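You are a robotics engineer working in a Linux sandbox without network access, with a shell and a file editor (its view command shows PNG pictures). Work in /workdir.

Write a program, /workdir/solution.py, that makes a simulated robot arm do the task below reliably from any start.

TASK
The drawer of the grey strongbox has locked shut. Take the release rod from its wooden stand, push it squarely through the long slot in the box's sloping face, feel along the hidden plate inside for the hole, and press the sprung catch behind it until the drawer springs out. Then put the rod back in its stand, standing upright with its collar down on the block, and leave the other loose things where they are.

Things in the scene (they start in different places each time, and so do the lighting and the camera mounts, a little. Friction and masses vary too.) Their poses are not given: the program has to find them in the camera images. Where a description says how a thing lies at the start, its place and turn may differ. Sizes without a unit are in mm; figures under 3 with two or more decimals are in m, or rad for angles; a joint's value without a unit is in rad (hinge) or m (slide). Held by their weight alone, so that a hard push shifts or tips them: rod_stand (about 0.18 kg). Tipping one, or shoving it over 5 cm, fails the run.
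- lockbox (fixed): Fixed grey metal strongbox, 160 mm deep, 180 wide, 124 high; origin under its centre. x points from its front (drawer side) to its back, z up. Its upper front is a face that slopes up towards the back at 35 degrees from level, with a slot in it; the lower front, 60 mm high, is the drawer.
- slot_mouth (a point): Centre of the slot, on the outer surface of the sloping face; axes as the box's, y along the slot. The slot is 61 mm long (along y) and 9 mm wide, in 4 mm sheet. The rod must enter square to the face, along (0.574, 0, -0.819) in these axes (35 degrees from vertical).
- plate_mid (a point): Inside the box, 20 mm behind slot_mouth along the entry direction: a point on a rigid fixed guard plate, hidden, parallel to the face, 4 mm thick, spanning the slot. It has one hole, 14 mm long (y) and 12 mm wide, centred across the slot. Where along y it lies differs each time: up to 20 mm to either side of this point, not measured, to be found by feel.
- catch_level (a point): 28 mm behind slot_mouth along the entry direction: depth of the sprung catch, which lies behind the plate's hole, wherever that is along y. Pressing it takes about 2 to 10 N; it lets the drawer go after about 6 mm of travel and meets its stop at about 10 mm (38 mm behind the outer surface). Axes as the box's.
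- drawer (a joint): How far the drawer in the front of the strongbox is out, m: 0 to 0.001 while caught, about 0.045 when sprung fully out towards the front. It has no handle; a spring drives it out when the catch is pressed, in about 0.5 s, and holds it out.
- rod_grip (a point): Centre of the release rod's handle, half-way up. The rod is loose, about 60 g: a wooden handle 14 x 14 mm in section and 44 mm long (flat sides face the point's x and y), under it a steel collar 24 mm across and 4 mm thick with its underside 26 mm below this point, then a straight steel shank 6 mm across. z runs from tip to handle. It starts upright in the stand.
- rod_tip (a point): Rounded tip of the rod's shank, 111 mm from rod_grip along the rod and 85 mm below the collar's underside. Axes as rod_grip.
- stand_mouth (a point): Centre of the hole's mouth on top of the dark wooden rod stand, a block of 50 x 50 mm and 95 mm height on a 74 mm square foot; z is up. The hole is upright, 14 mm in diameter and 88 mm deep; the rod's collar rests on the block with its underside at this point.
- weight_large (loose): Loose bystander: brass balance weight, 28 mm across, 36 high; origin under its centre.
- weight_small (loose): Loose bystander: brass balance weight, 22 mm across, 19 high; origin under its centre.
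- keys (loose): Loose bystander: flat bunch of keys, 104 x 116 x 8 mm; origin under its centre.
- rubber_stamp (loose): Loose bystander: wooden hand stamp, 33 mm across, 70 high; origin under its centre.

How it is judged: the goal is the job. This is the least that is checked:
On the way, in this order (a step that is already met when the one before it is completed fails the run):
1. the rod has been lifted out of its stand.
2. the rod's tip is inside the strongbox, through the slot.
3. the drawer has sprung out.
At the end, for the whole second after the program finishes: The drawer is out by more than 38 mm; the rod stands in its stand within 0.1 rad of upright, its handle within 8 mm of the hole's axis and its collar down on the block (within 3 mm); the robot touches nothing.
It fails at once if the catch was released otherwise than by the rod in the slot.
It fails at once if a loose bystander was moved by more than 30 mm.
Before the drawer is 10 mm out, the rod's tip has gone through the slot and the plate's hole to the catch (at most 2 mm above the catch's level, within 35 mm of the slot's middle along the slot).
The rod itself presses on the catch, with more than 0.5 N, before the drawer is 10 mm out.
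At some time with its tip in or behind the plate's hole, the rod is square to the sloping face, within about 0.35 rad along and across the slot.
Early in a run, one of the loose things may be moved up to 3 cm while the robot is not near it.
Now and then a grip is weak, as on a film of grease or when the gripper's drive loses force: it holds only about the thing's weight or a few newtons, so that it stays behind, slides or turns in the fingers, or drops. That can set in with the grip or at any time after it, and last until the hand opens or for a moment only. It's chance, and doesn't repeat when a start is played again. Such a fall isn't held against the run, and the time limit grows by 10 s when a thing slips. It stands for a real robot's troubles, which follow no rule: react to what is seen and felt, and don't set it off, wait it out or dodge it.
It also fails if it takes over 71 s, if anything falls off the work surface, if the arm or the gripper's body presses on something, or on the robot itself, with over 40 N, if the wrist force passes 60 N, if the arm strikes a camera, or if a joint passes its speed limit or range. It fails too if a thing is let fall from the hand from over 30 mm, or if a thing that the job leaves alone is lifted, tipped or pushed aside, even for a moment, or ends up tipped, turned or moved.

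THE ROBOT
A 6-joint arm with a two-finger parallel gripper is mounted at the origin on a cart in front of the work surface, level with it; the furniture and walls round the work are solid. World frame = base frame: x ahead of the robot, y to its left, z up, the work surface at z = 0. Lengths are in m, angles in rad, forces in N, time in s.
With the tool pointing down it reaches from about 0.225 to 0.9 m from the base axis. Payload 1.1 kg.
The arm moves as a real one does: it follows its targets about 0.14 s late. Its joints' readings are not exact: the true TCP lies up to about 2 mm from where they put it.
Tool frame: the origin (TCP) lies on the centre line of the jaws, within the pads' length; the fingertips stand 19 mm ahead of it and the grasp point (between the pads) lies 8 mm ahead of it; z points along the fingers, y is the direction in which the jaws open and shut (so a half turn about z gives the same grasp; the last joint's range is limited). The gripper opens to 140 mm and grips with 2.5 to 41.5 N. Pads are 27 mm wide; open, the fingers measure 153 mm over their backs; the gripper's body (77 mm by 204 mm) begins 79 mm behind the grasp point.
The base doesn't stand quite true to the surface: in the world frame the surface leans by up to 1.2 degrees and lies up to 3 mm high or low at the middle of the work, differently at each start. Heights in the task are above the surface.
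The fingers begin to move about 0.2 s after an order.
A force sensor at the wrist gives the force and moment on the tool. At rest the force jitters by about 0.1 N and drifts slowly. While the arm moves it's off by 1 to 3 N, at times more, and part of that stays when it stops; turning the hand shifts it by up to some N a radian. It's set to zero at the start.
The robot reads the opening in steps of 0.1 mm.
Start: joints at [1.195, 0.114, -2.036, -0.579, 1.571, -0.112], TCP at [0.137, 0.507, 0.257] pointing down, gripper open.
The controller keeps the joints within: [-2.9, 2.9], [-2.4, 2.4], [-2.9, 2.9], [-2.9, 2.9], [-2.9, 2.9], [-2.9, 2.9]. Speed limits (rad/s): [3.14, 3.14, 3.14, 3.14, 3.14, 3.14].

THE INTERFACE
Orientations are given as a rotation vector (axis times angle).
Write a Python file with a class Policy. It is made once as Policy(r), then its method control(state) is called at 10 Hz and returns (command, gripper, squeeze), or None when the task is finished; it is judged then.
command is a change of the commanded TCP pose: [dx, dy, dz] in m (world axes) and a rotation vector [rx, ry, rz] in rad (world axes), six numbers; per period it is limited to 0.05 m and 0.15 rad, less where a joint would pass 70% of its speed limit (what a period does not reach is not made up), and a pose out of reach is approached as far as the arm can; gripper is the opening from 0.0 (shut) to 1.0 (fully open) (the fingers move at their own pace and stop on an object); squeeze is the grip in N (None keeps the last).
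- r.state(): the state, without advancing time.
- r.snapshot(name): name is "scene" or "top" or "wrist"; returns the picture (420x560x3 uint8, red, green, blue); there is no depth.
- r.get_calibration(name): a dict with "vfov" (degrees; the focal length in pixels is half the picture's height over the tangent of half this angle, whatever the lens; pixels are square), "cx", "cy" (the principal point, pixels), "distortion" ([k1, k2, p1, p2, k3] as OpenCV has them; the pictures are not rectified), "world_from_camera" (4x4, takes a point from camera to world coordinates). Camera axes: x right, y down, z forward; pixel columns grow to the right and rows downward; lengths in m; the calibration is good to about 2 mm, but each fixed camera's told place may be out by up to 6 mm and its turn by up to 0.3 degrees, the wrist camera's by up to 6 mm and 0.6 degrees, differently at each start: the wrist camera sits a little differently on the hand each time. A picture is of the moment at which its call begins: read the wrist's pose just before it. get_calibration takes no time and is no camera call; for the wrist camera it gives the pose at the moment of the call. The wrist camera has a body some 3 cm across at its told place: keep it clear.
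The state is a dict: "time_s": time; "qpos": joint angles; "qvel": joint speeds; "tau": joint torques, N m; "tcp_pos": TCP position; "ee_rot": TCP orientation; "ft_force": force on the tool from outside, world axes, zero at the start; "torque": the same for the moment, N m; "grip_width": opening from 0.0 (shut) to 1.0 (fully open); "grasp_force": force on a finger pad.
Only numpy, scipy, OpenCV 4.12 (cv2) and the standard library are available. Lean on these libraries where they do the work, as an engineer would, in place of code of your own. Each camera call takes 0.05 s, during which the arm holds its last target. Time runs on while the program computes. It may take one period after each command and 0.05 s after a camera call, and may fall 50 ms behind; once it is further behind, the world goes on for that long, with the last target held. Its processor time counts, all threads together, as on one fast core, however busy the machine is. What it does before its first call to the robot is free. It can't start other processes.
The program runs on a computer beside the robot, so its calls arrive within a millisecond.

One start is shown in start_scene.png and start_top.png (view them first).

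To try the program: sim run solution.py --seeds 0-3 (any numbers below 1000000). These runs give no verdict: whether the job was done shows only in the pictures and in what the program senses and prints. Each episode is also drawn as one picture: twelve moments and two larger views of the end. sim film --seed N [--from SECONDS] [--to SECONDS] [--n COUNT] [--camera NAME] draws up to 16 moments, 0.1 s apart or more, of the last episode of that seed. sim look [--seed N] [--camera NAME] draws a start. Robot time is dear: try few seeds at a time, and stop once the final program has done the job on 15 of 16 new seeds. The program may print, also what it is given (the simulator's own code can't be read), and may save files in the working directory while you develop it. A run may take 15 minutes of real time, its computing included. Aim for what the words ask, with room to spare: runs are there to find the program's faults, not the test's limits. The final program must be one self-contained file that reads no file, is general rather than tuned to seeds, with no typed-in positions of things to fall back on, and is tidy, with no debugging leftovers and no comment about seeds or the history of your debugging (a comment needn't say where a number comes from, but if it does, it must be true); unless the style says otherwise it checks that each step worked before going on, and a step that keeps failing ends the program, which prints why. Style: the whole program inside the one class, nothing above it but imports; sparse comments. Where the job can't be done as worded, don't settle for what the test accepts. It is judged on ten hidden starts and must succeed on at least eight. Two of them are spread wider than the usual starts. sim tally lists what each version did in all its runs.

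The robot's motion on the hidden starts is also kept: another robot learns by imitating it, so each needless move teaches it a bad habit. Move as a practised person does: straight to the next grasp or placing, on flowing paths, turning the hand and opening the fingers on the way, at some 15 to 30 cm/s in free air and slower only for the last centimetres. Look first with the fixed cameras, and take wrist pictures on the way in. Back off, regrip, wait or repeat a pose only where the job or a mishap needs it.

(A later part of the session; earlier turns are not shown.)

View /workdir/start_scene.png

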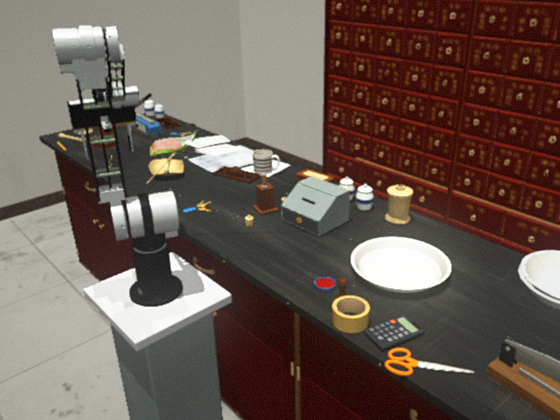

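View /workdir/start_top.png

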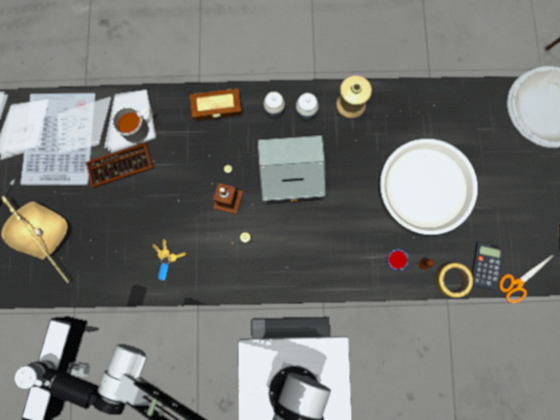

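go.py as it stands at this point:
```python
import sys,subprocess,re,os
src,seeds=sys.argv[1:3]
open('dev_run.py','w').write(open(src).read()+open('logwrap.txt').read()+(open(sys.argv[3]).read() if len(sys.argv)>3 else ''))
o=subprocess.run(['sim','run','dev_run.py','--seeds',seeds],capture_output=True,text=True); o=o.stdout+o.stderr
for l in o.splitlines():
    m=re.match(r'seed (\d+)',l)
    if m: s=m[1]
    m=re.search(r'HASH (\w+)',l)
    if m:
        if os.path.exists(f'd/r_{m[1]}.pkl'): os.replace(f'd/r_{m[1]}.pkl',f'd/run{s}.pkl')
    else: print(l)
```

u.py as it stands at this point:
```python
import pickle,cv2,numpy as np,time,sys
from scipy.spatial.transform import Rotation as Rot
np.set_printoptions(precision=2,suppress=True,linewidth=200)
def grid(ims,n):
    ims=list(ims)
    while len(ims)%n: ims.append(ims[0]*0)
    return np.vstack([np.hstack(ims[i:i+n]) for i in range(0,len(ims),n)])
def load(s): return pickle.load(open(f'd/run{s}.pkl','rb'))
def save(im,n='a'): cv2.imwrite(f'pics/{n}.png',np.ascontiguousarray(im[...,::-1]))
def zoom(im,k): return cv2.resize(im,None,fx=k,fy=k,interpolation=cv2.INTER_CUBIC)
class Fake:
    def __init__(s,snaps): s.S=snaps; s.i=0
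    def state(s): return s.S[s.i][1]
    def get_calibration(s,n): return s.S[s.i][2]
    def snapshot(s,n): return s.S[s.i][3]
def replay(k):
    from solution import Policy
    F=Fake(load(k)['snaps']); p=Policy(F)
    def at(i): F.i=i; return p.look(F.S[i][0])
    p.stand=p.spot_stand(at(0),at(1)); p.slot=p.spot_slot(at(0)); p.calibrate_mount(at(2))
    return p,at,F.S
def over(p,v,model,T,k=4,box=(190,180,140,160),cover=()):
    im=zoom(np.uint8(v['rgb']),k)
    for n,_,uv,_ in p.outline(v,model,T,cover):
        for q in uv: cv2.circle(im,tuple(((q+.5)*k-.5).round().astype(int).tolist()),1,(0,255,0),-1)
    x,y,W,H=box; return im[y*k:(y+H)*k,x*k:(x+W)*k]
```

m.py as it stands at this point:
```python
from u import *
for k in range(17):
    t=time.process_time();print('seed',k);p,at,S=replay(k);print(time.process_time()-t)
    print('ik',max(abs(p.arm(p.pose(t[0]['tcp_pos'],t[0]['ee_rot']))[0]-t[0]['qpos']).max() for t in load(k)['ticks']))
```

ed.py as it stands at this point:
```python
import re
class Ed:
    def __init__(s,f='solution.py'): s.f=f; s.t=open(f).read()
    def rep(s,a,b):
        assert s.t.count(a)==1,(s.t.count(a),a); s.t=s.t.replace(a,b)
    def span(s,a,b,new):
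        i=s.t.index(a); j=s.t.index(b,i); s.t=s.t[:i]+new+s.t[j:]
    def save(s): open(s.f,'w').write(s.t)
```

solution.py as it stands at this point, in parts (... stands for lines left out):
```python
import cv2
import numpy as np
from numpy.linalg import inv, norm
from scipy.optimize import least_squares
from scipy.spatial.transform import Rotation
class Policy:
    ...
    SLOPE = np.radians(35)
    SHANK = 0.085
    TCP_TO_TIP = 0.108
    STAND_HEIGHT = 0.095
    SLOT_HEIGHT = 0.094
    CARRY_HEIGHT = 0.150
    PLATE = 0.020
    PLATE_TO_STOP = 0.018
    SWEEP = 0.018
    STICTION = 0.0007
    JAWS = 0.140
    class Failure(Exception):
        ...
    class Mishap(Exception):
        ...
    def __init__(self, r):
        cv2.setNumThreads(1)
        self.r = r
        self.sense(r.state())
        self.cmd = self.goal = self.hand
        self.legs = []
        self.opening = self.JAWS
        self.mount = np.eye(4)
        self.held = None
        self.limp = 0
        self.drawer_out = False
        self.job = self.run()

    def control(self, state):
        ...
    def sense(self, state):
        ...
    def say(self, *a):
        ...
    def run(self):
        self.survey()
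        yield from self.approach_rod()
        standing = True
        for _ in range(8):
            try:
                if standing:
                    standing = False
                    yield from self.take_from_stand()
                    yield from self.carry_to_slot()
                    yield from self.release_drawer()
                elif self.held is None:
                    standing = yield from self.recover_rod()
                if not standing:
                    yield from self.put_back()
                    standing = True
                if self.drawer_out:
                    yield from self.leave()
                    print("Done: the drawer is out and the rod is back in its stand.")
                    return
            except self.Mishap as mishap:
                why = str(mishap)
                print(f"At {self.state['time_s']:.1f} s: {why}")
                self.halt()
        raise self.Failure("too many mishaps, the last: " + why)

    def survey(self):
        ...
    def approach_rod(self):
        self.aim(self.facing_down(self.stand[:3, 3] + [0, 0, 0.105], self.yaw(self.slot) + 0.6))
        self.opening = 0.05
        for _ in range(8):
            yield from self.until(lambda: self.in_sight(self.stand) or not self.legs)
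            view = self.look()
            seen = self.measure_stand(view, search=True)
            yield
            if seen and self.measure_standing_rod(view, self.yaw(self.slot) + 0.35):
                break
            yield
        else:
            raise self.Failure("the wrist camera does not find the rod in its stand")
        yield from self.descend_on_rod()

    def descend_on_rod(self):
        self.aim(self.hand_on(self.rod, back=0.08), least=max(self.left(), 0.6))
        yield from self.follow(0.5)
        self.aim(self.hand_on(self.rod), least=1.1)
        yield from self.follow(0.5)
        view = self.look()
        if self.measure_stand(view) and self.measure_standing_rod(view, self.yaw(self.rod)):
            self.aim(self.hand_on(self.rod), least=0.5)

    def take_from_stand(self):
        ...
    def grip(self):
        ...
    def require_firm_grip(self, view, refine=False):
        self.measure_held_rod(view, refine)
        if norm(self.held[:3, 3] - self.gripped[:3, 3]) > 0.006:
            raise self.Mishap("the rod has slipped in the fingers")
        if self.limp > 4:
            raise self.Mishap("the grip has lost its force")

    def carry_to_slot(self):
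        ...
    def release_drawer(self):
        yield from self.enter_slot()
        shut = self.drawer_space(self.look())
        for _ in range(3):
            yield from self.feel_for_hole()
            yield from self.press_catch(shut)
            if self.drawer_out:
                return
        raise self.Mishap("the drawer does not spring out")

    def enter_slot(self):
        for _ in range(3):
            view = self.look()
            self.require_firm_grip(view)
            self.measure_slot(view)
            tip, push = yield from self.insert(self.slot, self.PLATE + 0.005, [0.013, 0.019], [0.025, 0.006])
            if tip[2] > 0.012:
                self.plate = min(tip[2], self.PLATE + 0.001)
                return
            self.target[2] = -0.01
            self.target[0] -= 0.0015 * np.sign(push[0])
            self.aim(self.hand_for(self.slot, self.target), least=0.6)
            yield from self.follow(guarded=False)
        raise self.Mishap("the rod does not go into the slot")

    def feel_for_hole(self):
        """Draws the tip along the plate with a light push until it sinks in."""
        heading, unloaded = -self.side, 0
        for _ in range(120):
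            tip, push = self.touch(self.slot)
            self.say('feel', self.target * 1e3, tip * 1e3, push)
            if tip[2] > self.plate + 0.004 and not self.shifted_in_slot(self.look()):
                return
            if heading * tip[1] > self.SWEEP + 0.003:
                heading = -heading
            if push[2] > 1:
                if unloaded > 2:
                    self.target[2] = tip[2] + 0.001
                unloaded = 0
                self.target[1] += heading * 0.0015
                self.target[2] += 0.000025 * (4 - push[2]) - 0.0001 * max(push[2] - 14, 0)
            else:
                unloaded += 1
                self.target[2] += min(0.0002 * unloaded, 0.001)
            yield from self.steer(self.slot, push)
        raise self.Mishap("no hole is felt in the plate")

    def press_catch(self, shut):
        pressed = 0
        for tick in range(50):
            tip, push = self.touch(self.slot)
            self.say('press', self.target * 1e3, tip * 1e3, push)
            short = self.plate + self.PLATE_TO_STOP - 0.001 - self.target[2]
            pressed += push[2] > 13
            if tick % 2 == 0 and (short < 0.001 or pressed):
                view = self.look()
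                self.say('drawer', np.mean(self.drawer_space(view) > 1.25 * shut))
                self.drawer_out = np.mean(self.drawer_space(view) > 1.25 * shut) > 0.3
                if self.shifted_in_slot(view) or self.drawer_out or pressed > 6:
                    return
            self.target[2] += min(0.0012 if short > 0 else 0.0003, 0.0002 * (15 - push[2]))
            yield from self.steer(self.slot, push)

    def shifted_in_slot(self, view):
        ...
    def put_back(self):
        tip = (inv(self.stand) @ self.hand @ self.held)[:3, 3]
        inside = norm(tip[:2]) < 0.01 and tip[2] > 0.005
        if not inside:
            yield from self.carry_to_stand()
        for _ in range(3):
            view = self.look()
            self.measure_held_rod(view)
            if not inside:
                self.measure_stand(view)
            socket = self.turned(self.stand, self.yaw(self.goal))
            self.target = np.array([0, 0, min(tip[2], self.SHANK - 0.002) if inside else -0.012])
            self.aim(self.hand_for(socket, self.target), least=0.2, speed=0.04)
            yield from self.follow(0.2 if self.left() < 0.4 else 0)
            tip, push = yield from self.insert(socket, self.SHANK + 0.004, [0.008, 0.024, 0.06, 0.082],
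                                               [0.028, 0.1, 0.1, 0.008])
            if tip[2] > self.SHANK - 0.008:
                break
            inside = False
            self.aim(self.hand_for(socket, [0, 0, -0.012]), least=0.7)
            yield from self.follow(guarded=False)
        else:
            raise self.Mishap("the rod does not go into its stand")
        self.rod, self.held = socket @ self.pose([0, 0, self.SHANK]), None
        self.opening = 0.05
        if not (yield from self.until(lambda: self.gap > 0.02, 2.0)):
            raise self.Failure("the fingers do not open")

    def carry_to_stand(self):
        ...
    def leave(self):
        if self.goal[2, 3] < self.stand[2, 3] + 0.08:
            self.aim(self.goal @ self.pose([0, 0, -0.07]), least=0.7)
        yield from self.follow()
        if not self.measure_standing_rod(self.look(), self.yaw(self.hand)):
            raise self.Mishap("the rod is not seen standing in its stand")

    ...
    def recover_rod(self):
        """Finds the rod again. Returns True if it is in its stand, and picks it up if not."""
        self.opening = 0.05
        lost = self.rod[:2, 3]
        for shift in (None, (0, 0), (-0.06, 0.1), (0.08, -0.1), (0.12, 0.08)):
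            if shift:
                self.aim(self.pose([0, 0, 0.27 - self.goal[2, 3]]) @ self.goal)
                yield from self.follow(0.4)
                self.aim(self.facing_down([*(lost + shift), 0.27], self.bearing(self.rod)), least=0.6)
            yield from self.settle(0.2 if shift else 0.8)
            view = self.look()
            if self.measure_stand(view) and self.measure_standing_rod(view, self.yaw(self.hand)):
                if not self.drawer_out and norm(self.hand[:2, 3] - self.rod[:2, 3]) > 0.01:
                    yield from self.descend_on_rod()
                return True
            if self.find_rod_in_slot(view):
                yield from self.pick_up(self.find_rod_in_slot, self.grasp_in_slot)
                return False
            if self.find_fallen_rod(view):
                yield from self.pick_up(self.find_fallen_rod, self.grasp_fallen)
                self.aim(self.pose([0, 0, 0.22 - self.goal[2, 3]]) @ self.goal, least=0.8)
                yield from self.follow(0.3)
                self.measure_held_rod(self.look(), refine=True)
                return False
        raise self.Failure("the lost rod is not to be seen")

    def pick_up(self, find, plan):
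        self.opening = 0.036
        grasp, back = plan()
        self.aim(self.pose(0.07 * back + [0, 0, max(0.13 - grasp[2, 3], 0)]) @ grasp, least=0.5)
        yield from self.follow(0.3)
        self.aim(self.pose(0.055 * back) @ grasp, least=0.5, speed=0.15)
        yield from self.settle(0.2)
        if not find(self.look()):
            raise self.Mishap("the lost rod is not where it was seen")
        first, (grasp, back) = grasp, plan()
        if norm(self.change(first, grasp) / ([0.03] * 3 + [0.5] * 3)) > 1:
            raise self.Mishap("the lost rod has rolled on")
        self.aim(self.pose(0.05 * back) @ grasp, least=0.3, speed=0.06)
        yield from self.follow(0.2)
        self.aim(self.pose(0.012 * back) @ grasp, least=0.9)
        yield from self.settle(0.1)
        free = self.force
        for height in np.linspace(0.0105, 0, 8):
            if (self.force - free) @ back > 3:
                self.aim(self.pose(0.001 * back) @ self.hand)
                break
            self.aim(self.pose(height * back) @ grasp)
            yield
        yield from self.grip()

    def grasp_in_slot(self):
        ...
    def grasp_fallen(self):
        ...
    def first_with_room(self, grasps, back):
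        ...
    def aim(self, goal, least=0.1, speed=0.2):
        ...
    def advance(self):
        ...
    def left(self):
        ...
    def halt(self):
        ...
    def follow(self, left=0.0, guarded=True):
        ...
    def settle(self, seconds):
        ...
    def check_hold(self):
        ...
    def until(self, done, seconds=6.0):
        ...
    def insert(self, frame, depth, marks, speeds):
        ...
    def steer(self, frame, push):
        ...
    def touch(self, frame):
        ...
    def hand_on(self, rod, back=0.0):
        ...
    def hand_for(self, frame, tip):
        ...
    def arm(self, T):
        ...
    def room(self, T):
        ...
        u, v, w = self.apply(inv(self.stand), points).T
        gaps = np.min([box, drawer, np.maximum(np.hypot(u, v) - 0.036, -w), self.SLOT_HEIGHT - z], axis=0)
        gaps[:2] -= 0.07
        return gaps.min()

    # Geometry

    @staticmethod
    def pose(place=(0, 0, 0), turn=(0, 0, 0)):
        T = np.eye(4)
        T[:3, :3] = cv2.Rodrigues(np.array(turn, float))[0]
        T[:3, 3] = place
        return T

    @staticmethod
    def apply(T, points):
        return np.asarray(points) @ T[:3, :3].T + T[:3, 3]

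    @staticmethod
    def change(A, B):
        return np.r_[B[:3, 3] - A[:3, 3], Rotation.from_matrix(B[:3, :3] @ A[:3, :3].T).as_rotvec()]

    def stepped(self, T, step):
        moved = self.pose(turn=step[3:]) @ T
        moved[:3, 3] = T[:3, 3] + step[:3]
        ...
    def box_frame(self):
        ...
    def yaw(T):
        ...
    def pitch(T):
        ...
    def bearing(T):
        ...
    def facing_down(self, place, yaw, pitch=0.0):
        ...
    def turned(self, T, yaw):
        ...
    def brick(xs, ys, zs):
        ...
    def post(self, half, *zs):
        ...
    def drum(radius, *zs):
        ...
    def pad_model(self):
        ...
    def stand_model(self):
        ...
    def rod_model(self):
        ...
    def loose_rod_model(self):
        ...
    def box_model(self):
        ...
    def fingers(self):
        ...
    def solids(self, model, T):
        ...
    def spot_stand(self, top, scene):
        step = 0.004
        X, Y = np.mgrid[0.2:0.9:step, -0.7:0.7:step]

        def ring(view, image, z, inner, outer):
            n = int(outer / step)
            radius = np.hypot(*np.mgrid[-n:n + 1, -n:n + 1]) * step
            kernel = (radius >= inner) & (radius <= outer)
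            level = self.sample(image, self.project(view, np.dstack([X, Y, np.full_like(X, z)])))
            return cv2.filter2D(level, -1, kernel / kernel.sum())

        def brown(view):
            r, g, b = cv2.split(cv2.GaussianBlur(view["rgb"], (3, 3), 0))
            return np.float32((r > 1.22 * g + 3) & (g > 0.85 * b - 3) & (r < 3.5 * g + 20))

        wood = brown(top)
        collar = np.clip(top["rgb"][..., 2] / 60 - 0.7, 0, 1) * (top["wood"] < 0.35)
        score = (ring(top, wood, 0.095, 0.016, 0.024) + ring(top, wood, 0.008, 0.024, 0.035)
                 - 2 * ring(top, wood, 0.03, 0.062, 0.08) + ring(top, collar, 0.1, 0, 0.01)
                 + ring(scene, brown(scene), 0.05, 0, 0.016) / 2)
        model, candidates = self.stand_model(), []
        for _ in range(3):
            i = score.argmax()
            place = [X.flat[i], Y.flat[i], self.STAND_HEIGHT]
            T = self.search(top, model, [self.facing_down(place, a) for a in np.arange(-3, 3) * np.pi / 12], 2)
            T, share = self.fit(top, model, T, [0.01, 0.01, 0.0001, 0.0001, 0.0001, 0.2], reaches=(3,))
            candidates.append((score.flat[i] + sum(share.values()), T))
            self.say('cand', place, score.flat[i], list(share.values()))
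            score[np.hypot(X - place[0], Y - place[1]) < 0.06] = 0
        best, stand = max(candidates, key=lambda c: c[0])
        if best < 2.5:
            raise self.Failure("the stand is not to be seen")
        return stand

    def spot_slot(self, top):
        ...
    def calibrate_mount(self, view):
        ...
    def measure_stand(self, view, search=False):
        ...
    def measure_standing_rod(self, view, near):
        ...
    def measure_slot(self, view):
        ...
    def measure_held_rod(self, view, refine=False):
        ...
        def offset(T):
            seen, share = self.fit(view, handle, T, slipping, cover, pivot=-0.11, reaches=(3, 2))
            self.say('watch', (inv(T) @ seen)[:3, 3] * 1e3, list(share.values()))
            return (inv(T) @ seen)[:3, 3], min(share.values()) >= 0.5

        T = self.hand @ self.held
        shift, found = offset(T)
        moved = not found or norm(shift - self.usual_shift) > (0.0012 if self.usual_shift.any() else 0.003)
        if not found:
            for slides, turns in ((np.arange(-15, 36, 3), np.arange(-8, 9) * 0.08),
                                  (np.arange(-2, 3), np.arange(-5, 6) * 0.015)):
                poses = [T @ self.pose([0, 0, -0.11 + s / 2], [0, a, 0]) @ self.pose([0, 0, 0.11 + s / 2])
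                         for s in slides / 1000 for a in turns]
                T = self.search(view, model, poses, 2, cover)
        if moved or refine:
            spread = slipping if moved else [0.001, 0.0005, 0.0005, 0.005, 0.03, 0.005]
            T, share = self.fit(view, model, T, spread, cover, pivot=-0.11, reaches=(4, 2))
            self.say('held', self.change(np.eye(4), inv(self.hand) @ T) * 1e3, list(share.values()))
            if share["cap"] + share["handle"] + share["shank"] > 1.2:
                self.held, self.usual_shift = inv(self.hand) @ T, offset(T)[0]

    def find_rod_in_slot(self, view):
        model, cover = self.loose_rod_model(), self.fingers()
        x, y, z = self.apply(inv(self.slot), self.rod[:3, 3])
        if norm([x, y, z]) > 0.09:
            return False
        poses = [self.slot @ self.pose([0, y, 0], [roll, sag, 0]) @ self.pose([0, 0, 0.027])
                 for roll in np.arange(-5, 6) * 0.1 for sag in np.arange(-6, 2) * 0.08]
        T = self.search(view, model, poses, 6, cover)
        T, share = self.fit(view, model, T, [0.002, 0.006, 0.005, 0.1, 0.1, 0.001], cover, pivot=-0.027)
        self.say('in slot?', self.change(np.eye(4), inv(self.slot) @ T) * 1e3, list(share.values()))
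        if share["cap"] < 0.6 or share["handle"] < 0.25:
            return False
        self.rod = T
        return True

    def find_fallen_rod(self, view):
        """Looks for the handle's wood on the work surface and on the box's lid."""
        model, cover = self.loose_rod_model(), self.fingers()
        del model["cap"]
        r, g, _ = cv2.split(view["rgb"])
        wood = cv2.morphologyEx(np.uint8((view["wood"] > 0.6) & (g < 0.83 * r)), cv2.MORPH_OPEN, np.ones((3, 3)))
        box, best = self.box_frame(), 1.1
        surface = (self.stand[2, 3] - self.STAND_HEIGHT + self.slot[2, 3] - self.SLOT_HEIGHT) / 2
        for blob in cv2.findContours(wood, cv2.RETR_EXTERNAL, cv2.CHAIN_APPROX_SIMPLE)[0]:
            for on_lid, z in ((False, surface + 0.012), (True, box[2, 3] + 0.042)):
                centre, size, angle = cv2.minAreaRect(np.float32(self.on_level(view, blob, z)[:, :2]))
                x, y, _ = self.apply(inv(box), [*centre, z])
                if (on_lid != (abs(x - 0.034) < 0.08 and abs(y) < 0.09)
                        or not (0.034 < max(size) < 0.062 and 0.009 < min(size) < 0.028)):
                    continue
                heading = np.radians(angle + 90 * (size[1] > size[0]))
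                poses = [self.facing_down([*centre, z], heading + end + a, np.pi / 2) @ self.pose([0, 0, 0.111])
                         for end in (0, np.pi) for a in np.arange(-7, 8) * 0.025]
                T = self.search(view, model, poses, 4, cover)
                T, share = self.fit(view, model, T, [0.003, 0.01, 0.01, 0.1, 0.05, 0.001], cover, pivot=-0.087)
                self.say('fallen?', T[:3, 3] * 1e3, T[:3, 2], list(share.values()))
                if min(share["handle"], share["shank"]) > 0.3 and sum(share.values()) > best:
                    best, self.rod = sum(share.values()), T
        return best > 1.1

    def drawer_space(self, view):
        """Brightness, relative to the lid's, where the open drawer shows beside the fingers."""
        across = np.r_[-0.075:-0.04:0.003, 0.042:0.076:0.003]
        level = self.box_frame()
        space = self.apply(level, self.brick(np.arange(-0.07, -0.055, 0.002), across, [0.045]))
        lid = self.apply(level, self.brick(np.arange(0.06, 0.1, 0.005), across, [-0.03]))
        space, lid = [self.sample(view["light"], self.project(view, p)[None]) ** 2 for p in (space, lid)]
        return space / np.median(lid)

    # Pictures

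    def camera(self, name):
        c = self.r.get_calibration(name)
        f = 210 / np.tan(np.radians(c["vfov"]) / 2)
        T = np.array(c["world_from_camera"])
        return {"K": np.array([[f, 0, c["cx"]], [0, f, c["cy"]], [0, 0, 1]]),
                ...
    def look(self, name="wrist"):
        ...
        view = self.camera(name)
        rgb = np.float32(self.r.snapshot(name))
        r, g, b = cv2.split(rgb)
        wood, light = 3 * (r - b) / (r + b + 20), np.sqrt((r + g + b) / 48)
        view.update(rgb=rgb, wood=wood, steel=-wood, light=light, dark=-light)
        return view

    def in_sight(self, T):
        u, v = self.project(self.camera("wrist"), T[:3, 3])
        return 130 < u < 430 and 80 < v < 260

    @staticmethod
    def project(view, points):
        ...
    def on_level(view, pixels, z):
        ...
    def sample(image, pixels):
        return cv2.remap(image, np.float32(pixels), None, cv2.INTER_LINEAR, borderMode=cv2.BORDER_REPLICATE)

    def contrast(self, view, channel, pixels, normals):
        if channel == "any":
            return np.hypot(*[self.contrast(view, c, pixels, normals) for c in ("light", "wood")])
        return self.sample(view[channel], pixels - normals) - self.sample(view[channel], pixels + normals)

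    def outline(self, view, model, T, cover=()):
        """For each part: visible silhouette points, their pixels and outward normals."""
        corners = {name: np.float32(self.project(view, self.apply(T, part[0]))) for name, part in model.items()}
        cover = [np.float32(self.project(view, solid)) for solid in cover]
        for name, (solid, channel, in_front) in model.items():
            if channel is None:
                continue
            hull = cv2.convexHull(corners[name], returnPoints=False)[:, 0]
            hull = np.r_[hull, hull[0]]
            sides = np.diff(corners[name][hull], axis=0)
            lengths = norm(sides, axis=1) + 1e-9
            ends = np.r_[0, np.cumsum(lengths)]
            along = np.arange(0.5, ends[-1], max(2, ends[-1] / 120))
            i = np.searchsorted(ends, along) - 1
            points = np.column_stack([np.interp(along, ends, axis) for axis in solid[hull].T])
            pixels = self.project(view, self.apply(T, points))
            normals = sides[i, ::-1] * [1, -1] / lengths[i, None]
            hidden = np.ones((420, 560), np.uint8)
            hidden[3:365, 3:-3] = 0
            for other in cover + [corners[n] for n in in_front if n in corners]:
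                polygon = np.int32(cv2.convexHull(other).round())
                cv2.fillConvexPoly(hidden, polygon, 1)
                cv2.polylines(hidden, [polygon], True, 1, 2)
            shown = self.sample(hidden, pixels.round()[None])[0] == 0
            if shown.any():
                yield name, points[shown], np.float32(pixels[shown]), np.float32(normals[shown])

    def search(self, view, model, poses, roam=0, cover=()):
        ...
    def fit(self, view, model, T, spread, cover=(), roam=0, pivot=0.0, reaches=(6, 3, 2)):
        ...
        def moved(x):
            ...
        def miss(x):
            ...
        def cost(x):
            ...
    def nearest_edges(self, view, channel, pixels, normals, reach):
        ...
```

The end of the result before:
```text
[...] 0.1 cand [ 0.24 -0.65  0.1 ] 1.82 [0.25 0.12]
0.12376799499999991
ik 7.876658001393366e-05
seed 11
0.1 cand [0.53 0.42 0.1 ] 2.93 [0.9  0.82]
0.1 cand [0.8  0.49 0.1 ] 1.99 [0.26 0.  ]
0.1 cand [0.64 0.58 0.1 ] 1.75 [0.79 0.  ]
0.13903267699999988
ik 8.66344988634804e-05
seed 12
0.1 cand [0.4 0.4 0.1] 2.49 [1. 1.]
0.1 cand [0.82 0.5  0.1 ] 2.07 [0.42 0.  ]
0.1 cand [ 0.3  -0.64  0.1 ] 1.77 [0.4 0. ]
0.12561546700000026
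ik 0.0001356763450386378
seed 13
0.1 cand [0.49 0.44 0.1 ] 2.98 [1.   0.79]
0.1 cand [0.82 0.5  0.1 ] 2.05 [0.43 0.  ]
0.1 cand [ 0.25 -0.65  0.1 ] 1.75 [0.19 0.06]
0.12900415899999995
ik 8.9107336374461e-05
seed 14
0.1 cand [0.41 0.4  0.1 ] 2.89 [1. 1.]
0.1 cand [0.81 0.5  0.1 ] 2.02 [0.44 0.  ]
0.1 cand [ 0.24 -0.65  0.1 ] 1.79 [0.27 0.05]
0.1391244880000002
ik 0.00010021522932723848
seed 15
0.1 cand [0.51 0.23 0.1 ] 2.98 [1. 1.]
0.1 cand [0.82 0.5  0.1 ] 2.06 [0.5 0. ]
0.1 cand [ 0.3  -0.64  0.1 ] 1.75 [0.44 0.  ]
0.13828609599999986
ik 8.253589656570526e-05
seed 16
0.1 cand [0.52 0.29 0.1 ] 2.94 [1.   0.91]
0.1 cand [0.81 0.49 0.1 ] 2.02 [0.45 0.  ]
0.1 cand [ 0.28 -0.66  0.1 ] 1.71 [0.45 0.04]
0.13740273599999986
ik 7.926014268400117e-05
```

```bash
cd /workdir; sed -i 's/if best < 2.5:/if best < 3.0:/' solution.py
cat > inj.sh <<'E'
# usage: inj.sh seed phase tick kind duration
cat > inj.txt <<X

def inject(s, st, out):
    if not hasattr(s,'n'): s.n=0; s.k=None
    if s.k is None and '$2' in s.where():
        s.n+=1
        if s.n>=$3: s.k=0; print('INJECT $2 $4', st['time_s'])
    if s.k is not None and s.k<$5:
        s.k+=1
        if out[1]>0.15: s.k=9999; return out
        return (out[0], 0.0165/0.14, out[2]) if '$4'=='open' else (out[0], out[1], 2.5)
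    return out
X
python3 go.py solution.py $1 inj.txt > o$1.txt; grep -v -E "[0-9] (feel|press|ins|mount|watch|cand|rod) |peaks_|printed|^1 run" o$1.txt
E
bash inj.sh 12 take_from_stand/follow 8 open 4; bash inj.sh 2 carry_to_slot 7 open 4; bash inj.sh 3 carry_to_stand 1 open 5; bash inj.sh 6 enter_slot 3 weak 999
```

```text
seed 12: ran (24.97 s, 0.78 s of it while the program computed)
  peaks (forces smoothed over 0.04 s; joint_speed as a share of its limit): {'wrist_N': 10.61, 'joint_speed': 0.3}
    1.1 stand [404.   395.58  92.44] -0.62 [0.97 0.91]
    2.0 stand [404.36 400.47  94.48] -0.62 [0.99 0.94]
    INJECT take_from_stand/follow open 3.2083
    3.6 held [ 22.64   2.78 141.17   0.02 196.96   0.1 ] [0.35 0.46 0.72 0.  ]
    4.1 held [  3.48  -1.98 117.17   0.68  44.87   0.02] [0.38 0.02 0.29 0.5 ]
    At 4.5 s: the rod is not in the fingers
    5.3 stand [404.79 400.69  95.63] -0.62 [0.99 1.  ]
    8.0 held [ -1.02   1.39 110.89  -0.11  10.2    0.08] [0.79 0.95 0.83 0.74]
    8.5 held [ -1.48   1.5  110.79  -0.23   5.94   0.19] [0.95 0.73 1.   1.  ]
    10.8 slot [621.02 -44.89  97.55] [ 0.55  4.73 -3.95] [0.95 1.  ]
    11.2 slot [621.08 -44.81  97.46] [-0.02 -0.09  0.1 ] [0.96 0.99]
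    13.2 inserted [  0.38 -18.75  21.44] [ 1.06 -0.07  6.11]
    16.7 drawer 0.83
    19.9 stand [402.79 400.    95.08] -0.63 [0.99 1.  ]
    22.6 inserted [ 0.71 -1.33 85.98] [ 0.76 -0.82  3.88]
    Done: the drawer is out and the rod is back in its stand.
seed 12 drawn, picture: /workdir/pics/film_34_12.png
seed 2: ran (13.15 s, 0.3 s of it while the program computed)
  peaks (forces smoothed over 0.04 s; joint_speed as a share of its limit): {'wrist_N': 1.76, 'joint_speed': 0.38}
    1.8 stand [559.5  314.23 100.78] 0.07 [0.99 0.85]
    2.8 stand [558.63 316.15 100.46] 0.07 [0.96 0.97]
    4.7 held [  0.47   0.33 109.17  -3.25   8.64  -0.04] [0.96 0.82 0.82 1.  ]
    INJECT carry_to_slot open 5.3083
    5.7 held [ 62.2    0.15  83.48  -2.99 629.74  -1.09] [0.08 0.22 0.5  0.1 ]
    At 6.3 s: the rod is not in the fingers
    7.1 stand [560.06 317.68  97.69] 0.07 [0.96 1.  ]
    8.3 stand [557.97 318.12  95.7 ] 0.07 [1. 1.]
    9.2 stand [558.46 315.79  98.43] 0.07 [0.99 1.  ]
    9.2 fallen? [ 263.14 -331.08   12.94] [-0.96 -0.29  0.  ] [0.36 0.55 0.1 ]
    10.7 stand [557.1  319.55  93.88] 0.07 [1. 1.]
    10.7 fallen? [ 444.68 -236.09   12.61] [0.54 0.84 0.  ] [0.53 0.43 0.07]
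    10.7 fallen? [290.58 273.54  10.05] [-0.83 -0.56 -0.02] [0.5  0.31 0.21]
    11.8 stand [555.64 318.53  94.71] 0.07 [1. 1.]
    11.8 fallen? [ 399.99 -194.1    10.05] [ 0.07  1.   -0.  ] [0. 0. 0.]
    Stopped: the lost rod is not to be seen
seed 2 drawn, picture: /workdir/pics/film_35_2.png
seed 3: ran (21.92 s, 0.57 s of it while the program computed)
  peaks (forces smoothed over 0.04 s; joint_speed as a share of its limit): {'wrist_N': 9.32, 'joint_speed': 0.55}
    1.5 stand [509.45 348.03  95.21] -0.14 [1. 1.]
    2.5 stand [508.78 349.64  96.97] -0.13 [0.96 1.  ]
    4.3 held [  0.1    0.52 109.48  -4.44   1.15  -0.3 ] [0.85 0.96 0.55 1.  ]
    6.5 slot [506.54 -51.06  89.53] [-2.62 -3.35  3.63] [0.98 1.  ]
    6.9 slot [506.57 -50.84  89.43] [-0.03 -0.22  0.11] [0.98 1.  ]
    8.7 inserted [  0.45 -18.57  19.49] [0.52 0.12 5.54]
    11.7 drawer 0.77
    INJECT carry_to_stand open 11.65
    12.4 held [  5.58   3.61 129.51  -4.65  65.59  -0.45] [0.19 0.55 0.45 0.82]
    At 12.8 s: the rod is not in the fingers
    13.6 stand [509.67 347.35  97.03] -0.13 [1. 0.]
    13.6 in slot? [  0.44  -1.12  29.89 -21.27 193.65   0.85] [0.9  0.84 0.83 0.56]
    14.5 in slot? [  0.27  -0.72  34.96 -24.55 165.68   0.98] [0.   0.53 0.25 0.53]
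    At 14.5 s: the lost rod is not where it was seen
    15.4 stand [524.33 366.56 100.41] -0.13 [0. 0.]
    15.4 in slot? [ -2.72  -1.12  30.75 -23.2  107.87   0.92] [0.   0.35 0.22 0.71]
    16.9 stand [510.06 349.62  94.24] -0.14 [0.97 0.  ]
    16.9 in slot? [  0.07  -1.22  27.09 -18.97 141.52  -0.  ] [0.5  0.92 0.48 0.55]
    17.8 stand [509.11 350.92  92.73] -0.14 [0.99 1.  ]
    17.8 in slot? [ -1.51   0.55  21.91 -62.08  77.58  -1.39] [0.53 0.84 0.62 0.75]
    19.4 stand [531.65 370.47  86.44] -0.14 [0. 0.]
    19.4 in slot? [  3.98 -17.29  27.06 476.37 117.48  10.54] [0.   0.   0.5  0.43]
    20.5 stand [507.22 352.86  91.96] -0.14 [1. 1.]
    20.5 in slot? [ -15.76   -7.23   16.63  453.86 -463.06   -7.13] [0.   0.   0.62 0.47]
    Stopped: the lost rod is not to be seen
seed 3 drawn, picture: /workdir/pics/film_36_3.png
seed 6: stopped at 69.05 s: the program stopped with an error, or used up its computing time (69.05 s)
  peaks (forces smoothed over 0.04 s; joint_speed as a share of its limit): {'wrist_N': 16.71, 'joint_speed': 0.41}
    1.4 stand [481.18 329.46  98.9 ] -0.54 [0.97 0.97]
    2.6 stand [480.19 331.39 100.04] -0.55 [0.99 0.96]
    4.5 held [  0.54   0.54 109.01  -5.31   3.42   0.08] [0.96 0.91 0.92 1.  ]
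    6.2 slot [562.93  12.33  93.96] [-1.46 -0.14 -0.98] [0.99 1.  ]
    6.5 slot [562.97  12.52  94.13] [ 0.11 -0.2  -0.13] [0.99 0.99]
    INJECT enter_slot weak 6.8
    8.4 inserted [  0.25 -18.69  20.5 ] [0.04 0.09 2.59]
    11.0 drawer 0.52
    11.0 held [ -1.41   0.55 107.23  -5.41 -14.29  -0.1 ] [0.97 0.88 1.   0.65]
    11.8 held [ -0.55   0.55 107.24  -5.36  -6.66   0.01] [0.97 0.92 1.   0.88]
    13.6 stand [480.16 331.03 100.62] -0.54 [0.96 1.  ]
    16.2 inserted [ 0.75 -1.06 85.18] [ 0.49 -0.64  3.92]
    At 17.2 s: the rod is not seen standing in its stand
    19.5 held [ -0.64   1.28 108.86 -11.79  -0.2   -0.05] [0.93 0.77 0.92 1.  ]
    21.2 slot [563.08  12.37  93.9 ] [-0.02  0.14  0.26] [0.88 1.  ]
    21.6 slot [563.09  12.53  93.91] [-0.   -0.16 -0.01] [0.87 0.99]
    23.3 inserted [  0.28 -18.68  19.82] [ 0.63 -0.58  4.11]
    25.6 drawer 0.29
    25.9 drawer 0.29
    26.1 drawer 0.29
    26.4 drawer 0.28
    26.6 drawer 0.29
    26.9 drawer 0.28
    27.1 drawer 0.29
    27.4 drawer 0.28
    27.6 drawer 0.28
    27.9 drawer 0.28
    28.1 drawer 0.28
    28.2 drawer 0.28
    28.4 drawer 0.28
    28.7 drawer 0.28
    28.9 drawer 0.28
    29.1 drawer 0.28
    29.3 drawer 0.28
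    29.6 drawer 0.28
    29.8 drawer 0.28
    At 29.8 s: the drawer does not spring out
    32.4 stand [478.88 328.16  99.87] -0.63 [0.99 1.  ]
    34.9 inserted [ 1.2  -0.96 84.17] [ 0.92 -0.97  4.9 ]
    36.9 held [  0.63   0.38 108.7   -3.81   1.86  -0.05] [0.96 0.91 0.91 1.  ]
    38.5 slot [563.02  12.41  94.04] [ 0.03  0.13 -0.14] [0.87 1.  ]
    38.9 slot [563.04  12.52  93.95] [-0.04 -0.11  0.09] [0.89 1.  ]
    40.9 inserted [  0.41 -18.69  20.8 ] [ 1.04 -0.04  6.83]
    43.1 drawer 0.29
    43.4 drawer 0.29
    43.6 drawer 0.29
    43.9 drawer 0.28
    44.1 drawer 0.29
    44.4 drawer 0.29
    44.6 drawer 0.3
    44.9 drawer 0.28
    45.1 drawer 0.28
    45.4 drawer 0.28
    45.6 drawer 0.28
    45.8 drawer 0.28
    46.0 drawer 0.28
    46.2 drawer 0.28
    46.5 drawer 0.28
    46.6 drawer 0.28
    46.9 drawer 0.28
    47.1 drawer 0.28
    47.4 drawer 0.28
    At 47.4 s: the drawer does not spring out
    49.9 stand [478.84 328.16  99.79] -0.63 [0.99 1.  ]
    52.5 inserted [ 0.33 -0.84 84.79] [ 0.32 -0.27  2.74]
    54.4 held [  0.54   0.42 108.52  -4.19   2.32   0.02] [0.96 0.7  1.   1.  ]
    56.1 slot [563.06  12.4   94.01] [ 0.07  0.11 -0.04] [0.87 1.  ]
    56.5 slot [563.04  12.47  94.01] [-0.03 -0.07 -0.02] [0.87 1.  ]
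    58.4 inserted [  0.36 -18.69  20.88] [0.97 0.06 6.23]
    60.9 drawer 0.3
    61.1 drawer 0.29
    61.4 drawer 0.3
    61.6 drawer 0.29
    61.9 drawer 0.29
    62.1 drawer 0.29
    62.4 drawer 0.28
    62.6 drawer 0.29
    62.9 drawer 0.29
    63.1 drawer 0.28
    63.2 drawer 0.28
    63.5 drawer 0.28
    63.8 drawer 0.28
    64.0 drawer 0.29
    64.1 drawer 0.29
    64.3 drawer 0.29
    Traceback (most recent call last):
      File "/workdir/dev_run.py", line 940, in control
        _pk.dump(s.r.log, open(f'd/r_{s.id}.pkl', 'wb'))
    OSError: [Errno 27] File too large
    Traceback (most recent call last):
      File "/workdir/dev_run.py", line 940, in control
        _pk.dump(s.r.log, open(f'd/r_{s.id}.pkl', 'wb'))
        ~~~~~~~~^^^^^^^^^^^^^^^^^^^^^^^^^^^^^^^^^^^^^^^^
    OSError: [Errno 27] File too large
    
    64.6 drawer 0.28
    64.8 drawer 0.28
    At 64.8 s: the drawer does not spring out
    67.4 stand [478.88 328.18  99.8 ] -0.63 [0.99 1.  ]
seed 6 drawn, picture: /workdir/pics/film_37_6.png
```

```bash
cd /workdir; rm -f d/r_*; cat > m.py <<'E'
from u import *
S=load(2)['snaps'];A=load(3)['snaps']
save(grid([s[3] for s in S[-6:]]+[s[3] for s in A[-8:-2]],4))
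E
python3 m.py; sim film --seed 6 --from 16.2 --to 17.7 --n 6 --camera wrist;  sim film --seed 2 --from 5.4 --to 7.4 --n 9 --camera scene
```

View /workdir/pics/a.png

View /workdir/pics/part_2_6.png

```text
picture: /workdir/pics/part_2_6.png
picture: /workdir/pics/part_3_2.png
```

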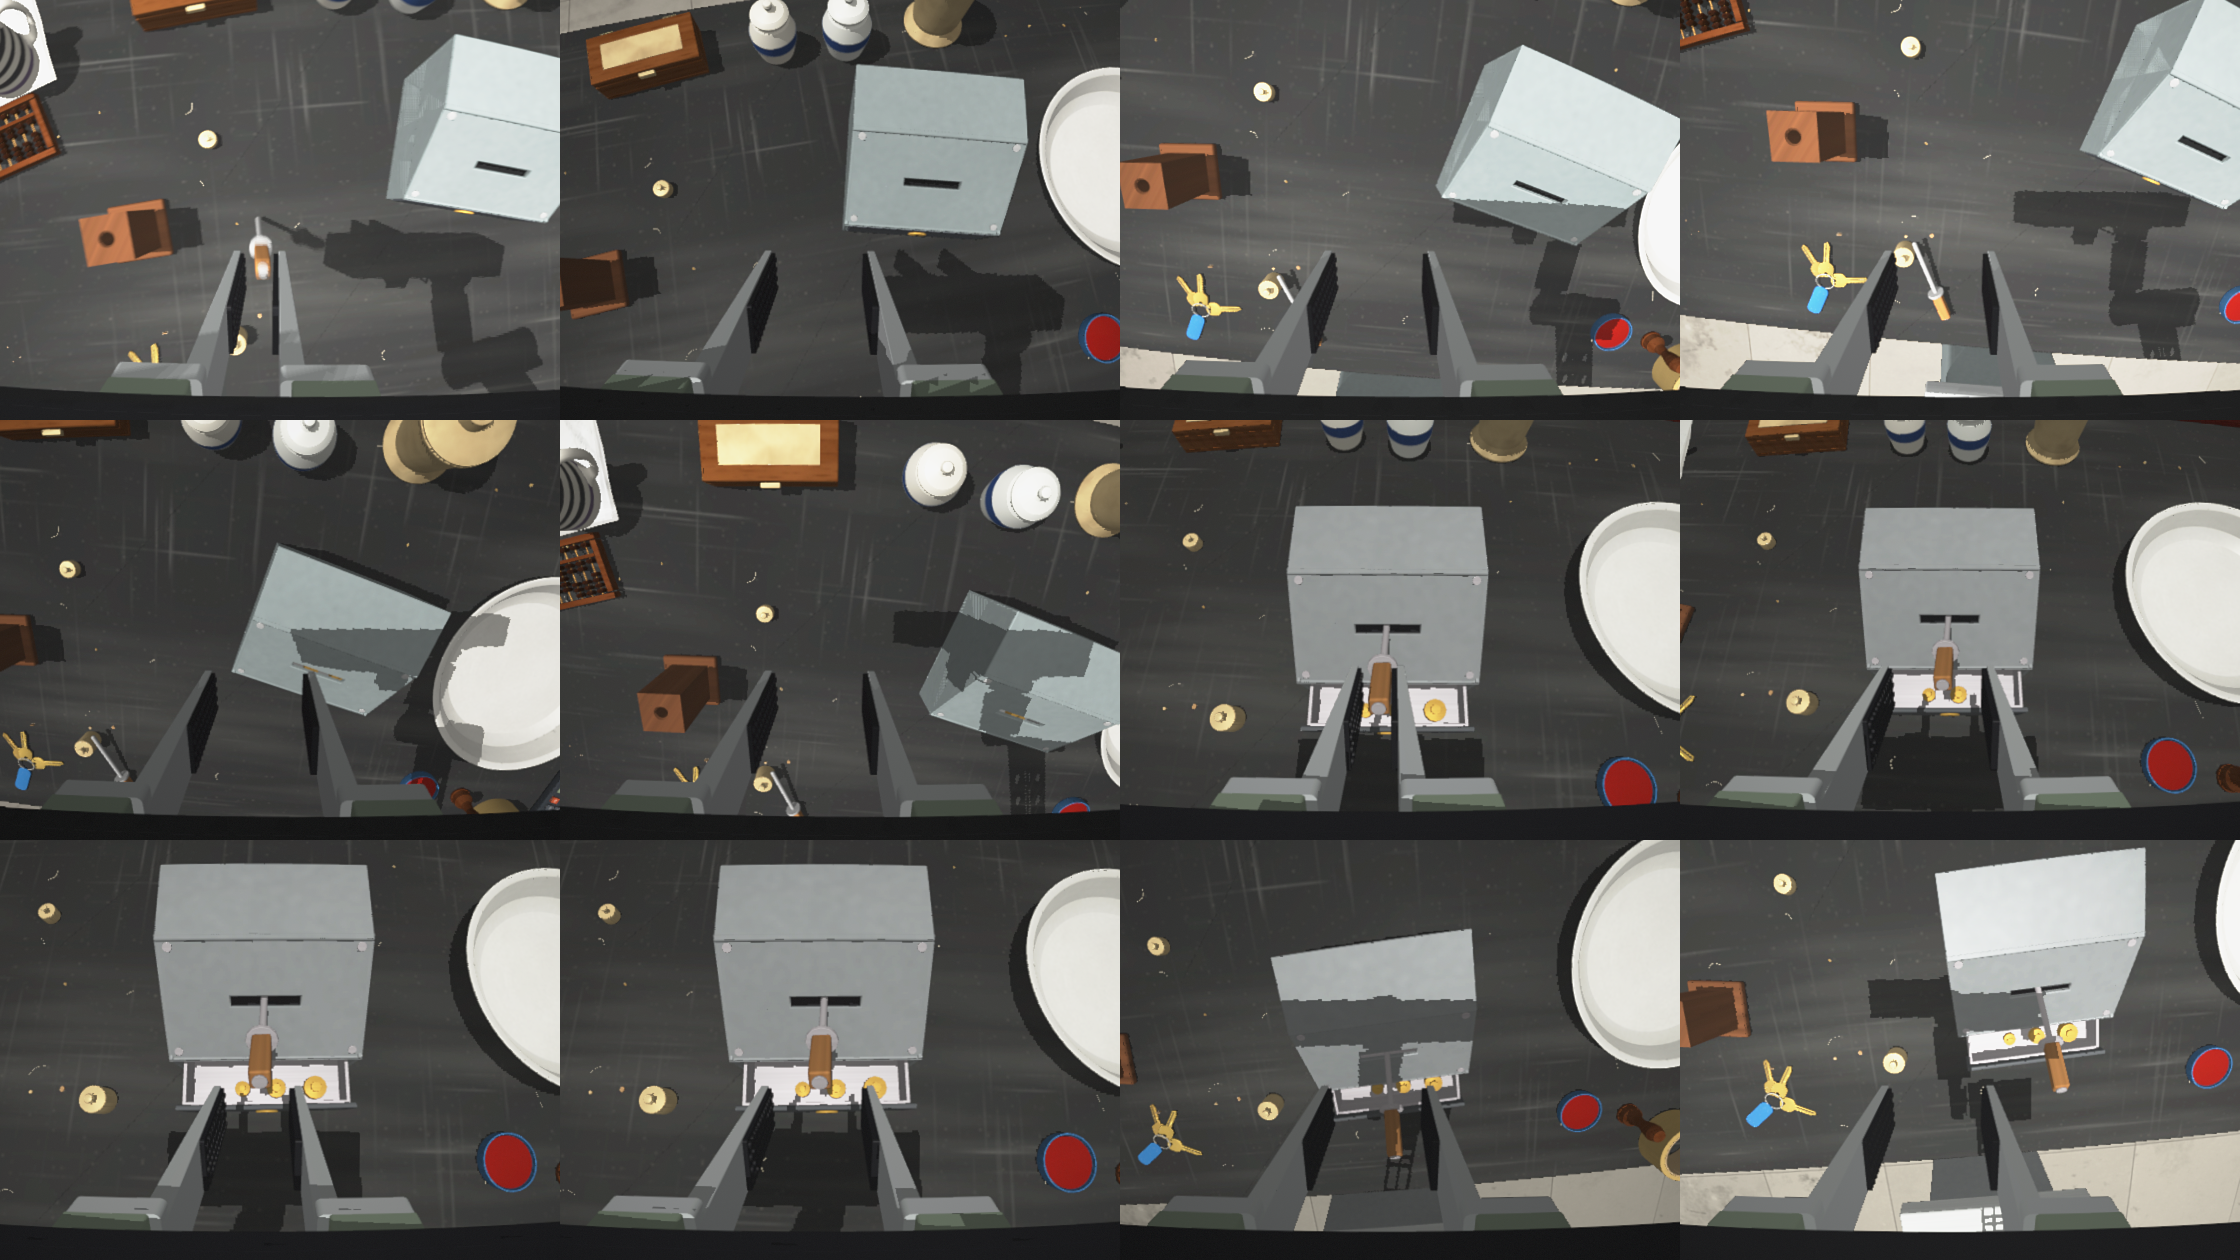

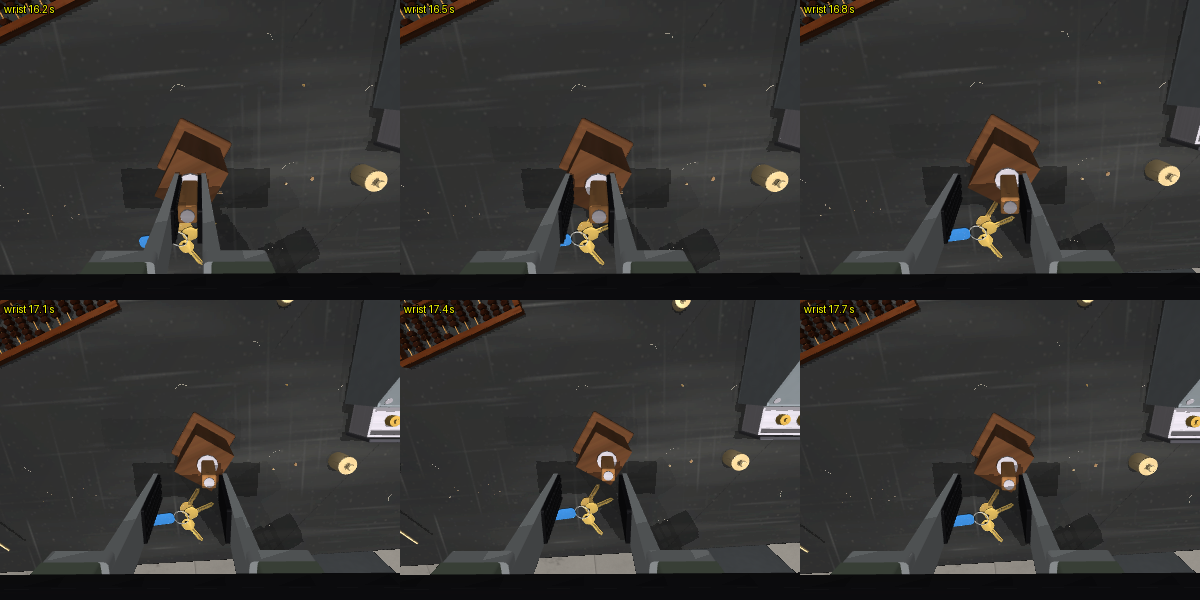

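```bash
cd /workdir; cat > e4.py <<'E'
from ed import Ed
e=Ed()
e.rep('''                print(f"At {self.state['time_s']:.1f} s: {why}")
''','''                print(f"At {self.state['time_s']:.1f} s: {why}")
                standing = False
''')
e.rep('''        shut = self.drawer_space(self.look())
        for _ in range(3):
            yield from self.feel_for_hole()
            yield from self.press_catch(shut)
''','''        for _ in range(3):
            view = yield from self.feel_for_hole()
            if self.drawer_shut is None:
                self.drawer_shut = self.drawer_space(view)
            yield from self.press_catch()
''')
e.rep("        self.drawer_out = False\n","        self.drawer_shut = None\n        self.drawer_out = False\n")
e.rep('''            if tip[2] > self.plate + 0.004 and not self.shifted_in_slot(self.look()):
                return
''','''            if tip[2] > self.plate + 0.004:
                view = self.look()
                if not self.shifted_in_slot(view):
                    return view
''')
e.rep("press_catch(self, shut)","press_catch(self)")
e.span("                self.say('drawer'","                if self.shifted_in_slot(view) or",'''                gain = self.drawer_space(view) / self.drawer_shut
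                self.say('drawer', np.sum(gain > 1.25), np.isfinite(gain).sum())
                self.drawer_out = np.sum(gain > 1.25) > 0.4 * np.isfinite(gain).sum()
''')
e.span("        space, lid = [self.sample","    # Pictures",'''        space, lid = self.project(view, space), self.project(view, lid)
        shown = self.uncovered(space, [self.project(view, finger) for finger in self.fingers()], 6)
        space, lid = [self.sample(view["light"], pixels[None])[0] ** 2 for pixels in (space, lid)]
        return np.where(shown, space / np.median(lid), np.nan)

''')
e.span("            hidden = np.ones((420","            if shown.any()",'''            shown = self.uncovered(pixels, cover + [corners[n] for n in in_front if n in corners], 1)
''')
e.rep("    def outline(",'''    def uncovered(self, pixels, covers, margin):
        hidden = np.ones((420, 560), np.uint8)
        hidden[3:365, 3:-3] = 0
        for corners in covers:
            polygon = cv2.convexHull(np.int32(corners.round()))
            cv2.fillConvexPoly(hidden, polygon, 1)
            cv2.polylines(hidden, [polygon], True, 1, 2 * margin)
        return self.sample(hidden, pixels.round()[None])[0] == 0

    def outline(''')
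e.rep('''        self.rod, self.held = socket @''','''        # Fingertips that still bore on the collar would drag the stand over as they open.
        self.target[2] = tip[2] - 0.0005
        for _ in range(12):
            yield from self.steer(socket, push)
            tip, push = self.touch(socket)
            self.say('unload', tip * 1e3, push)
            if push[2] < 1.5:
                break
            self.target[2] -= 0.0002
        self.rod, self.held = socket @''')
e.rep('''        if not self.measure_standing_rod(self.look(), self.yaw(self.hand)):
''','''        view = self.look()
        if not (self.measure_stand(view) and self.measure_standing_rod(view, self.yaw(self.hand))):
''')
e.rep('''        self.measure_held_rod(view, refine)
        if norm(self.held[:3, 3] - self.gripped[:3, 3]) > 0.006:''','''        seen = self.measure_held_rod(view, refine)
        if not seen or norm(self.held[:3, 3] - self.gripped[:3, 3]) > 0.006:''')
e.rep('''            if share["cap"] + share["handle"] + share["shank"] > 1.2:
                self.held, self.usual_shift = inv(self.hand) @ T, offset(T)[0]
''','''            if share["cap"] < 0.6 and min(share["handle"], share["shank"]) < 0.5:
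                return False
            self.held, self.usual_shift = inv(self.hand) @ T, offset(T)[0]
        return True
''')
e.rep("for sag in np.arange(-6, 2) * 0.08","for sag in np.arange(-1, 7) * 0.08")
e.rep('''        if share["cap"] < 0.6 or share["handle"] < 0.25:''','''        if share["handle"] < 0.5 or sum(share.values()) < 1.8:''')
e.span("        lost = self.rod[:2, 3]\n","            view = self.look()\n            if self.measure_stand(view) and self.measure_standing_rod(view, self.yaw(self.hand)):\n                if not self.drawer_out",'''        for spot in self.lookouts(self.rod[:2, 3]):
            if spot is not None:
                self.aim(self.pose([0, 0, 0.27 - self.goal[2, 3]]) @ self.goal)
                yield from self.follow(0.4)
                above = self.facing_down([*spot, 0.27], np.arctan2(spot[1], spot[0]))
                self.aim(above @ self.pose([max(-0.06, 0.3 - norm(spot)), 0, 0]), least=0.6)
            yield from self.settle(0.8 if spot is None else 0.2)
''')
e.rep("    def pick_up(",'''    def lookouts(self, lost):
        """Places to look at: first from here, then wherever the top camera sees new wood, or round about."""
        yield None
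        tried = [self.stand[:2, 3]]
        for shift in ((0, 0), (0, -0.15), (0, 0.15), (0.12, 0)):
            top = self.look("top")
            new = self.brown(top) > cv2.dilate(self.wood_at_start, np.ones((7, 7)))
            _, _, stats, centres = cv2.connectedComponentsWithStats(np.uint8(new))
            spots = [self.on_level(top, c, 0.015)[0, :2] for c, area in zip(centres, stats[:, 4]) if 30 < area < 200]
            spots = [s for s in spots if norm(s - lost) < 0.35 and norm(tried - s, axis=1).min() > 0.05]
            tried.append(min(spots, key=lambda s: norm(s - lost), default=lost + shift))
            self.say('lookout', tried[-1], len(spots))
            yield tried[-1]

    def pick_up(''')
e.span("        def brown(view):","        collar = np.clip",'''        wood = self.wood_at_start = self.brown(top)
''')
e.rep("ring(scene, brown(scene)","ring(scene, self.brown(scene)")
e.rep("    def in_sight(",'''    @staticmethod
    def brown(view):
        r, g, b = cv2.split(cv2.GaussianBlur(view["rgb"], (3, 3), 0))
        return np.float32((r > 1.22 * g + 3) & (g > 0.85 * b - 3) & (r < 3.5 * g + 20))

    def in_sight(''')
e.rep('''        r, g, _ = cv2.split(view["rgb"])
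        wood = cv2.morphologyEx(np.uint8((view["wood"] > 0.6) & (g < 0.83 * r)), cv2.MORPH_OPEN, np.ones((3, 3)))
''','''        r, g, _ = cv2.split(view["rgb"])
        wood = np.uint8((view["wood"] > 0.6) & ((g < 0.83 * r) | (r > 245)))
        wood = cv2.morphologyEx(wood, cv2.MORPH_OPEN, np.ones((3, 3)))
''')
e.save()
E
python3 e4.py
sed -i "s/s.log\['snaps'\].append((n, st, c, im)); return im/s.log['snaps'] += [(n, st, c, im)][:len(s.log['snaps']) < 45]; return im/" logwrap.txt
cat > m.py <<'E'
from u import *
p,at,S=replay(2)
for i in range(len(S)-5,len(S)): print(p.find_fallen_rod(at(i)))
v=at(len(S)-3); print(v['rgb'][295:315:3,262]); save(zoom(S[-3][3][220:340,200:320],6))
p,at,S=replay(3); p.held=p.pose([0,0,.109]);p.measure_slot(at(9))
for i in range(len(S)-7,len(S)-2): p.rod=p.slot; print(p.find_rod_in_slot(at(i)))
E
python3 m.py
```

```text
0.1 cand [0.56 0.32 0.1 ] 2.91 [1. 1.]
0.1 cand [0.82 0.5  0.1 ] 1.96 [0.34 0.  ]
0.1 cand [ 0.3  -0.64  0.1 ] 1.71 [0.37 0.  ]
0.1 mount [-1.06 -4.69 -2.47] [0.86 0.98]
False
False
9.2 fallen? [427.59 196.65  14.83] [0.9  0.43 0.03] [0.55 0.88 0.96]
9.2 fallen? [ 262.64 -332.84   12.45] [-0.96 -0.29  0.01] [0.36 0.55 0.08]
True
10.7 fallen? [ 444.53 -235.23   13.94] [0.53 0.85 0.  ] [0.56 0.43 0.1 ]
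10.7 fallen? [289.91 281.13  12.07] [-0.9  -0.43  0.01] [0.29 0.47 0.2 ]
False
11.8 fallen? [ 400.63 -193.35   10.75] [ 0.07  1.   -0.  ] [0. 0. 0.]
False
[[122. 109.  99.]
 [148. 104.  65.]
 [238. 172. 103.]
 [247. 206. 122.]
 [247. 211. 125.]
 [246. 210. 123.]
 [245. 204. 118.]]
0.1 cand [0.5  0.34 0.1 ] 2.94 [0.97 1.  ]
0.1 cand [0.82 0.49 0.1 ] 2.1 [0.39 0.  ]
0.1 cand [ 0.3  -0.65  0.1 ] 1.64 [0.42 0.05]
0.1 mount [-1.13 -1.11  1.82] [0.99 1.  ]
6.9 slot [506.53 -50.85  89.53] [-2.61 -3.55  3.62] [0.98 1.  ]
13.6 in slot? [  2.56  -1.01  28.13 -21.65 207.73   2.61] [0.79 0.86 0.9  0.48]
True
14.5 in slot? [  2.9   -0.92  31.72 -24.66 225.01   2.97] [0.74 0.72 0.92 0.48]
True
15.4 in slot? [  3.11  -0.9   31.51 -24.86 226.85   2.99] [0.83 0.72 0.94 0.52]
True
16.9 in slot? [  2.32  -1.08  27.28 -21.36 173.85   0.86] [0.5  0.93 0.48 0.52]
True
17.8 in slot? [  6.81  -1.27  26.74 -15.3  250.23   2.48] [0.54 0.87 0.78 0.7 ]
True
```

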